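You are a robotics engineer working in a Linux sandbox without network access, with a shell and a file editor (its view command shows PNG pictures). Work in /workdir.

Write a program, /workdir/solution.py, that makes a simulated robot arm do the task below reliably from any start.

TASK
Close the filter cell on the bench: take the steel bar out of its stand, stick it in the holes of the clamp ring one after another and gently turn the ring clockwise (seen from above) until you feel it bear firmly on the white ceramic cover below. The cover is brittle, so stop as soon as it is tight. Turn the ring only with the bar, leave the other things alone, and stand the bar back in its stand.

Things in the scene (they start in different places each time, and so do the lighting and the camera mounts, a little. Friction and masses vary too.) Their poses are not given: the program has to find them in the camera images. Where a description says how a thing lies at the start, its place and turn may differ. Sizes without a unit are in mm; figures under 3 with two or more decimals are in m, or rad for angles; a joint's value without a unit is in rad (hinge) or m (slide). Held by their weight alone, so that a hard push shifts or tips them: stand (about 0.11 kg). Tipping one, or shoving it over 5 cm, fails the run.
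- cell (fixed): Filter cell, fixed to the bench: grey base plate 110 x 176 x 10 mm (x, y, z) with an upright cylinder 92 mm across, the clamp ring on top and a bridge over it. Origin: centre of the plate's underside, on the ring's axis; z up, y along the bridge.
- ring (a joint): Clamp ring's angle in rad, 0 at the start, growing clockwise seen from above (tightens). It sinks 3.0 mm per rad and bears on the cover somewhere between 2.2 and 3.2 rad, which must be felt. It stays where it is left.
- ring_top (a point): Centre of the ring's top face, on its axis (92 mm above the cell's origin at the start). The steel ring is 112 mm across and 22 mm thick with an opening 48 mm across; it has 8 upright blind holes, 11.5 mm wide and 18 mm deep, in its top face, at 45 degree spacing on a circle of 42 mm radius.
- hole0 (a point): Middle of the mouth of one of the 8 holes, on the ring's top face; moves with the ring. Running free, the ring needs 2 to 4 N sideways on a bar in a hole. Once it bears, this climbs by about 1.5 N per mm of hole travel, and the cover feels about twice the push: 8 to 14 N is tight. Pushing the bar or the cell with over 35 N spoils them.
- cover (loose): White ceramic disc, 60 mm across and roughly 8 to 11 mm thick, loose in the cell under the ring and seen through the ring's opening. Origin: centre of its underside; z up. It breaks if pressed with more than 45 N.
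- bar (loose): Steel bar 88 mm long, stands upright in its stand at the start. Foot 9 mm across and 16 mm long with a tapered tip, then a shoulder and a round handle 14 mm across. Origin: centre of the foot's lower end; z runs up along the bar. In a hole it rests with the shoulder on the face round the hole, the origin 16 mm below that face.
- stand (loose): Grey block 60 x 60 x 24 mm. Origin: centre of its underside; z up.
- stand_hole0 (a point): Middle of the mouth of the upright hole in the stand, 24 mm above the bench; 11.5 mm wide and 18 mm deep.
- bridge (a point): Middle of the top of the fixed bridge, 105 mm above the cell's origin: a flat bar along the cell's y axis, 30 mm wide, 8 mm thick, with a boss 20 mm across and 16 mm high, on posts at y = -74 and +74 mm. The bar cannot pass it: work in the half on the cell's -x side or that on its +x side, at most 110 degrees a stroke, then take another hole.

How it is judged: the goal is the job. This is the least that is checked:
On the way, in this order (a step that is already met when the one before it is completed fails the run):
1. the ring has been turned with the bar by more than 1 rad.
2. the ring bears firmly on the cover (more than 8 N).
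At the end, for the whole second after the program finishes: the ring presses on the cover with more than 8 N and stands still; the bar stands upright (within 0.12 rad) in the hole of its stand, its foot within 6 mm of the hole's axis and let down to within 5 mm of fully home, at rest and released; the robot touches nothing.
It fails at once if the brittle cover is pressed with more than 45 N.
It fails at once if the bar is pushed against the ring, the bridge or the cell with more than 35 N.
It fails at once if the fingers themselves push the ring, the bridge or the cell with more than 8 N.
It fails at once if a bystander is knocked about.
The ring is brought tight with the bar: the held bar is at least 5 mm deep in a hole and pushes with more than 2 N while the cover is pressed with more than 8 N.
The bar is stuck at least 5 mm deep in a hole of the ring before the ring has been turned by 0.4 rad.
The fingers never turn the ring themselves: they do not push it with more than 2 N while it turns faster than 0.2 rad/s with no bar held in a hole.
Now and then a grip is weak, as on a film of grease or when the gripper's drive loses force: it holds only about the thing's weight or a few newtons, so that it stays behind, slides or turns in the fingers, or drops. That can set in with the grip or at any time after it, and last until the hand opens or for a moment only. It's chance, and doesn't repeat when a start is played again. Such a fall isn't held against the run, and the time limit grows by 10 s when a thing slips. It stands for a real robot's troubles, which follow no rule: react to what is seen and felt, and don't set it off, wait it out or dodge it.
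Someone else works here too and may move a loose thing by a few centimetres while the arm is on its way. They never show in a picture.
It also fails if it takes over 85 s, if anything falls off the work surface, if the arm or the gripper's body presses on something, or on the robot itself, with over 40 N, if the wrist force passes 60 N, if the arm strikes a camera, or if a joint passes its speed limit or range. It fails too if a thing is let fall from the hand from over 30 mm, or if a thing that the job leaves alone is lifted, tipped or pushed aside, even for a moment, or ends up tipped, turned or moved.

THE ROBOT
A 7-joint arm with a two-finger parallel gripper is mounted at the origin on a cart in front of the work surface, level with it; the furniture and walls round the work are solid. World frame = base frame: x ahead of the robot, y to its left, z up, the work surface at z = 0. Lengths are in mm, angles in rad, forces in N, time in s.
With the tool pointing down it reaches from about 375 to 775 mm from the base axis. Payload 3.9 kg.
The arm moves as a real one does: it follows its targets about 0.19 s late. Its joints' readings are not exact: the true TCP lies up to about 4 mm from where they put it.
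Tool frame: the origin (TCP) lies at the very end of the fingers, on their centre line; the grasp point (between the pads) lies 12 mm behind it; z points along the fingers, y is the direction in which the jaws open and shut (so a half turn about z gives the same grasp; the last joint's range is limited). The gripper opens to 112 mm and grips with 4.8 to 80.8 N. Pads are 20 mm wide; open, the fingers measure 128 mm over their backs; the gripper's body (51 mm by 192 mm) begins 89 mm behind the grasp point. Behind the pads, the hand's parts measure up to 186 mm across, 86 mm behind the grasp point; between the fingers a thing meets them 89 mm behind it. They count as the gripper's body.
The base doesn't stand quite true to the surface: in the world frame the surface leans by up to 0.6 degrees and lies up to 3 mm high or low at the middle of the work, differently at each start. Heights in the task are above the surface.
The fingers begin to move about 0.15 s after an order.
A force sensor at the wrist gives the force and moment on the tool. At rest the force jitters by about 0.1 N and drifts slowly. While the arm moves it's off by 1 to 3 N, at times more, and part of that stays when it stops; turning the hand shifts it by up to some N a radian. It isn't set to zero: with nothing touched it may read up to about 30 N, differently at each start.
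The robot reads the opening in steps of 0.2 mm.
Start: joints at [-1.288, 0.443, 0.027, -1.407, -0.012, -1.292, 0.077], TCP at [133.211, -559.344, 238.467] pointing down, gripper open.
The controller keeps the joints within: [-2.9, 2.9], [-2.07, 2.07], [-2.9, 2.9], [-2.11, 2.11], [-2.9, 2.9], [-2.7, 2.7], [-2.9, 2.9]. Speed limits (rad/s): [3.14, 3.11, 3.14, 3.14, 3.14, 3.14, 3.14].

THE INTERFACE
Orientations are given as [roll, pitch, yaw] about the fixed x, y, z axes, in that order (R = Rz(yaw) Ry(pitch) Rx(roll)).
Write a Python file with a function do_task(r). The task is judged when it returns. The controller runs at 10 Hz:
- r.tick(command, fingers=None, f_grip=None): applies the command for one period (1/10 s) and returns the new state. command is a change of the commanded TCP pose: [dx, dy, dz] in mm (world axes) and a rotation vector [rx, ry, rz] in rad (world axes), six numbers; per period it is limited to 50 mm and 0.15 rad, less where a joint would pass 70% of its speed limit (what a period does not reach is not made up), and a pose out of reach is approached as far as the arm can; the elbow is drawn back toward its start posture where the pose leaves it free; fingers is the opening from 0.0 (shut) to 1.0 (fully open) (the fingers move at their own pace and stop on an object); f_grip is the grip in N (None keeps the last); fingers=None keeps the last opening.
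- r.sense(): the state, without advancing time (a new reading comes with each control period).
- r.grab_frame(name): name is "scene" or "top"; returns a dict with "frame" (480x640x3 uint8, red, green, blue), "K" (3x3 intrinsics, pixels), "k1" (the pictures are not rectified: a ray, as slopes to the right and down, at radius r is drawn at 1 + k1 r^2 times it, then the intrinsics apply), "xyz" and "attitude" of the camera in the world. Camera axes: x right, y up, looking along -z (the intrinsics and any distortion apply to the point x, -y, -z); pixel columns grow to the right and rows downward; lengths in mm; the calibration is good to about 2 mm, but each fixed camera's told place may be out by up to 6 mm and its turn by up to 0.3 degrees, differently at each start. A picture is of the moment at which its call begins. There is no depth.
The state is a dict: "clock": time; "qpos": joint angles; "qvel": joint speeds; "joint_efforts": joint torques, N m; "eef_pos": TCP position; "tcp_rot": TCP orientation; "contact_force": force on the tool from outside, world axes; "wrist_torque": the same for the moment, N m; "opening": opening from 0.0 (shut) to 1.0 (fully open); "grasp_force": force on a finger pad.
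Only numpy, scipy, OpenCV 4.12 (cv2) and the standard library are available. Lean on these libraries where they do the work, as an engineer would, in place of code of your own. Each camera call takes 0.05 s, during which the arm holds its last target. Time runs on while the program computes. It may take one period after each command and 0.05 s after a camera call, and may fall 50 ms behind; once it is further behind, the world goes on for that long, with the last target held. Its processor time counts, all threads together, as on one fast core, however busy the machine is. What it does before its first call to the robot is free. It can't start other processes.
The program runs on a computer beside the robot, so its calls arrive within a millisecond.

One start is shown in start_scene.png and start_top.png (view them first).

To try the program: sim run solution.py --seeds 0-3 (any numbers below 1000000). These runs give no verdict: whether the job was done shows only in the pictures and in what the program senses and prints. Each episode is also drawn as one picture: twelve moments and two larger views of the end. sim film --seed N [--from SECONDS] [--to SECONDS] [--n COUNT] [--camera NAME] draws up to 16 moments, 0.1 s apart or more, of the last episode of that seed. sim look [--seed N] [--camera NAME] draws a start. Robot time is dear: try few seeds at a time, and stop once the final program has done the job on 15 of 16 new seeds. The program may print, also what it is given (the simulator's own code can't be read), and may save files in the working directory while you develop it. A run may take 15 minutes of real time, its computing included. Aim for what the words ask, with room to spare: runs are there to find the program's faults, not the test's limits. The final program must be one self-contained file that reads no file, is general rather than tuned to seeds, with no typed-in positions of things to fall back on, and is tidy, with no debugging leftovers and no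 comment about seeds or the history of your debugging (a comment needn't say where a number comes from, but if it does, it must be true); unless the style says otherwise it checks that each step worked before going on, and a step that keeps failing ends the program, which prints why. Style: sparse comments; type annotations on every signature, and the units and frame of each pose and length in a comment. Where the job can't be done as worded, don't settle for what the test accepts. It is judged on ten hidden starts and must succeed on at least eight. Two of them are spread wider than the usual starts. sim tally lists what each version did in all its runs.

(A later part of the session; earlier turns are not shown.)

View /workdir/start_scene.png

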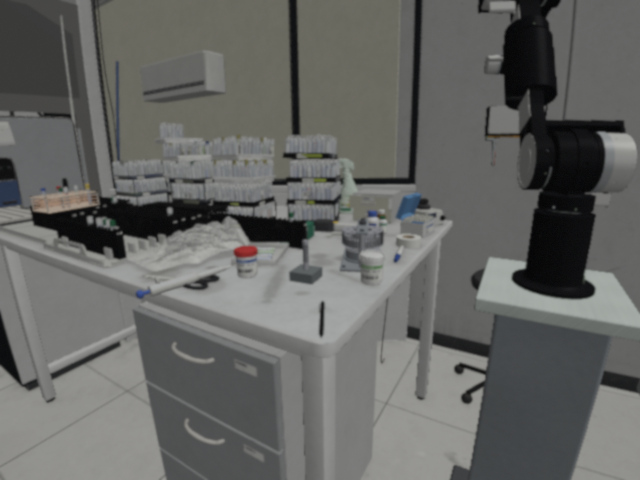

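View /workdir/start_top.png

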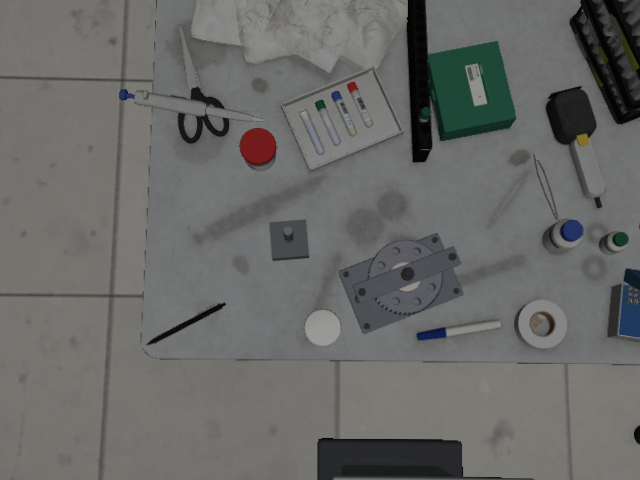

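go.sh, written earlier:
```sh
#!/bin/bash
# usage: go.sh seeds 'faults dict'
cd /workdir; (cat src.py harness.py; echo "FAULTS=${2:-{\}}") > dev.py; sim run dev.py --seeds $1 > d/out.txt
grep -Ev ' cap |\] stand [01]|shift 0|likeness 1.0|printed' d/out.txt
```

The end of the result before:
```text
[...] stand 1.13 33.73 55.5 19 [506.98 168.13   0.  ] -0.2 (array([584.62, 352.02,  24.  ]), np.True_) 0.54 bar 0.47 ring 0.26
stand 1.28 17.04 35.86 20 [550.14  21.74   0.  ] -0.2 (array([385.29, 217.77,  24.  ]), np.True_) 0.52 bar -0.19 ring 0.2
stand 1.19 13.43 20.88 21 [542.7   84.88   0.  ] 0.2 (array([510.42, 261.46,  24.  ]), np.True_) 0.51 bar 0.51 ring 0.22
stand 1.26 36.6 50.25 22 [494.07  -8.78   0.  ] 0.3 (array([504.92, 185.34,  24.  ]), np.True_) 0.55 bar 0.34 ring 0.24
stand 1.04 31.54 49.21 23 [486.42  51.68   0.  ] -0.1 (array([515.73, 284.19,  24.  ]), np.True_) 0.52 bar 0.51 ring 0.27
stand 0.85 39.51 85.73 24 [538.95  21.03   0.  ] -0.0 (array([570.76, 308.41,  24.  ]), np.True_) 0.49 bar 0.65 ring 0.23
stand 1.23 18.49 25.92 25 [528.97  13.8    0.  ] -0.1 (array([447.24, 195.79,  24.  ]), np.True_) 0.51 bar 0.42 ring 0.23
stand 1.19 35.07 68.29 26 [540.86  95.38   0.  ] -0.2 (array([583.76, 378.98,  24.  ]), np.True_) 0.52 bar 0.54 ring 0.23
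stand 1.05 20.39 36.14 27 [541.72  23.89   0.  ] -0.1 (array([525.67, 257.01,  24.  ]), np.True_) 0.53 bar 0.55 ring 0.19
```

```bash
cd /workdir; ./go.sh 4-7 '{"284509":("draw_bar pull_out",1,14.6,8),"250089":("stroke",15,14.4,300),"267715":("carry_to_ring travel",12,18,5),"268851":("put_back hover_at_stand",9,18,5)}'
```

```text
seed 4: ran (57.13 s, 0.83 s of it while the program computed)
  peaks (forces smoothed over 0.04 s; joint_speed as a share of its limit): {'wrist_N': 13.92, 'joint_speed': 0.36}
     10.6 s  bar taken from its stand
          [18.1] feel firm 0.19 [0.38 0.06]
          [21.9] stroke 1.65 1.33 42.04 False [ 1.68  0.03 -1.41]
          [23.1] check firm -0.0
          FAULT ('draw_bar pull_out', 1, 14.6, 8) 23.0583 [582. -24. 124.]
     24.0 s  ring at 1.65 rad, last push 3.2 N
     24.7 s  the bar has slid in the fingers: gripping it again
          [28.0] stroke 1.65 3.23 41.93 False [ 2.44  2.11 -2.13]
          [29.7] check firm -0.21
     30.6 s  ring at 1.65 rad, last push 3.4 N
          [35.7] feel nothing 4.84 [0.51 0.22]
          [40.7] stroke 2.6 11.31 42.11 False [ 4.35 10.49  4.92]
          [42.5] check firm -0.03
     43.4 s  ring at 2.60 rad, last push 11.4 N
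          [52.6] feel firm -1.55 [-0.16 -0.19]
     55.6 s  done: the ring is tight and the bar is back in its stand
    log 284509
seed 5: ran (53.94 s, 0.84 s of it while the program computed)
  peaks (forces smoothed over 0.04 s; joint_speed as a share of its limit): {'wrist_N': 20.0, 'joint_speed': 0.38}
     11.0 s  bar taken from its stand
          [18.6] feel firm -1.36 [-0.   -0.13]
          FAULT ('stroke', 15, 14.4, 300) 19.975 [513. 160. 132.]
          [22.4] stroke 1.63 3.6 41.91 False [ 1.55  3.29 -0.62]
          [24.4] check nothing -2.84
     24.4 s  the bar has slid in the fingers: gripping it again
     27.4 s  ring at 1.64 rad, last push 4.1 N
          [32.5] feel nothing 4.44 [-0.4  -0.02]
          [37.3] stroke 2.94 11.97 41.78 False [ 1.25 12.24  7.78]
          [39.6] check firm -0.33
     40.5 s  ring at 2.95 rad, last push 12.1 N
          [42.4] shift 1.48
          [49.4] feel firm 1.07 [-0.13  0.06]
     52.4 s  done: the ring is tight and the bar is back in its stand
    log 250089
seed 6: ran (21.95 s, 1.5 s of it while the program computed)
  peaks (forces smoothed over 0.04 s; joint_speed as a share of its limit): {'wrist_N': 50.78, 'joint_speed': 0.52}
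     11.1 s  bar taken from its stand
          FAULT ('carry_to_ring travel', 12, 18, 5) 12.2 [529. 290. 195.]
     12.9 s  the bar is lost: looking for it
          [15.4] upright 0.16
          [15.4] lying [ 785. -189.    7.] 0.85 False
          [15.4] lying [ 626.  -139.5    7. ] 0.82 False
          [15.4] lying [713. -57.   7.] 0.71 False
          [15.4] lying [ 230. -102.    7.] 0.68 False
          [15.4] lying [ 683. -276.    7.] 0.65 False
          [15.4] lying [780.5 -16.5   7. ] 0.62 False
          [15.4] lying [ 657.5 -243.     7. ] 0.6 False
          [15.4] lying [ 722.  -103.5    7. ] 0.6 False
          [15.4] lying [720.5  -4.5   7. ] 0.6 False
          [15.4] lying [344.  -94.5   7. ] 0.59 False
          [15.4] lying [692.  -6.   7.] 0.58 False
          [15.4] lying [611.  202.5   7. ] 0.5 True
          [15.4] fits [617.29 186.9    2.05] 75.57 [610.41 200.01   5.19] 70.57
    stopped: something is in the way of the fallen bar
    log 267715
seed 7: ran (64.76 s, 2.16 s of it while the program computed)
  peaks (forces smoothed over 0.04 s; joint_speed as a share of its limit): {'wrist_N': 15.69, 'joint_speed': 0.69}
     10.9 s  bar taken from its stand
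          [18.1] feel firm 1.22 [ 0.21 -0.08]
          [21.9] stroke 1.64 1.4 40.79 False [ 2.1  -0.24 -0.89]
          [23.1] check firm -0.48
     24.0 s  ring at 1.64 rad, last push 0.9 N
          [29.2] feel nothing 4.54 [-0.95  0.79]
          [35.1] stroke 3.22 4.75 40.93 False [ 3.89  2.79 -1.68]
          [36.7] check firm -0.03
     37.6 s  ring at 3.22 rad, last push 5.1 N
          [42.7] feel nothing 4.26 [-0.69  0.95]
          [44.8] stroke 3.35 11.03 41.47 False [-6.84  8.65  1.44]
          [46.7] check firm 0.6
     47.6 s  ring at 3.36 rad, last push 11.0 N
          [49.4] shift 1.14
          FAULT ('put_back hover_at_stand', 9, 18, 5) 50.3417 [476. 183. 194.]
     51.0 s  the bar is lost: looking for it
          [53.7] upright 0.0
          [53.7] lying [615.5  13.5   7. ] 0.8 False
          [53.7] lying [525.5 115.5   7. ] 0.67 False
          [53.7] lying [ 594.5 -100.5    7. ] 0.6 False
          [53.7] lying [374.   -7.5   7. ] 0.55 False
          [53.7] lying [230.  -19.5   7. ] 0.5 False
          [53.7] lying [660.5  75.    7. ] 0.45 False
          [53.7] lying [453.5 -31.5   7. ] 0.44 False
          [53.7] lying [417.5  91.5   7. ] 0.44 False
          [53.7] lying [539.    4.5   7. ] 0.39 False
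          [53.7] lying [593. 183.   7.] 0.38 False
          [53.7] lying [266. 177.   7.] 0.36 True
          [53.7] lying [536. -63.   7.] 0.34 False
          [56.4] upright 0.15
          [56.4] lying [ 686. -273.    7.] 0.73 False
          [56.4] lying [659. -87.   7.] 0.67 False
          [56.4] lying [ 654.5 -241.5    7. ] 0.64 False
          [56.4] lying [258.5  63.    7. ] 0.63 True
          [56.4] fits [260.06  63.48   1.45] 259.4 [260.05  63.33   4.57] 259.34
          [60.6] made up [  9.     4.34 -29.75] 0.16
          [61.9] made up [ -6.04   3.16 -14.48] 0.05
          [63.1] made up [-17.06   1.94 -10.66] 0.02
    stopped: the arm does not reach [260.  51. 130.]
    log 268851
seed 4 drawn, picture: /workdir/pics/film_48_4.png
seed 5 drawn, picture: /workdir/pics/film_48_5.png
seed 6 drawn, picture: /workdir/pics/film_48_6.png
seed 7 drawn, picture: /workdir/pics/film_48_7.png
4 run
```

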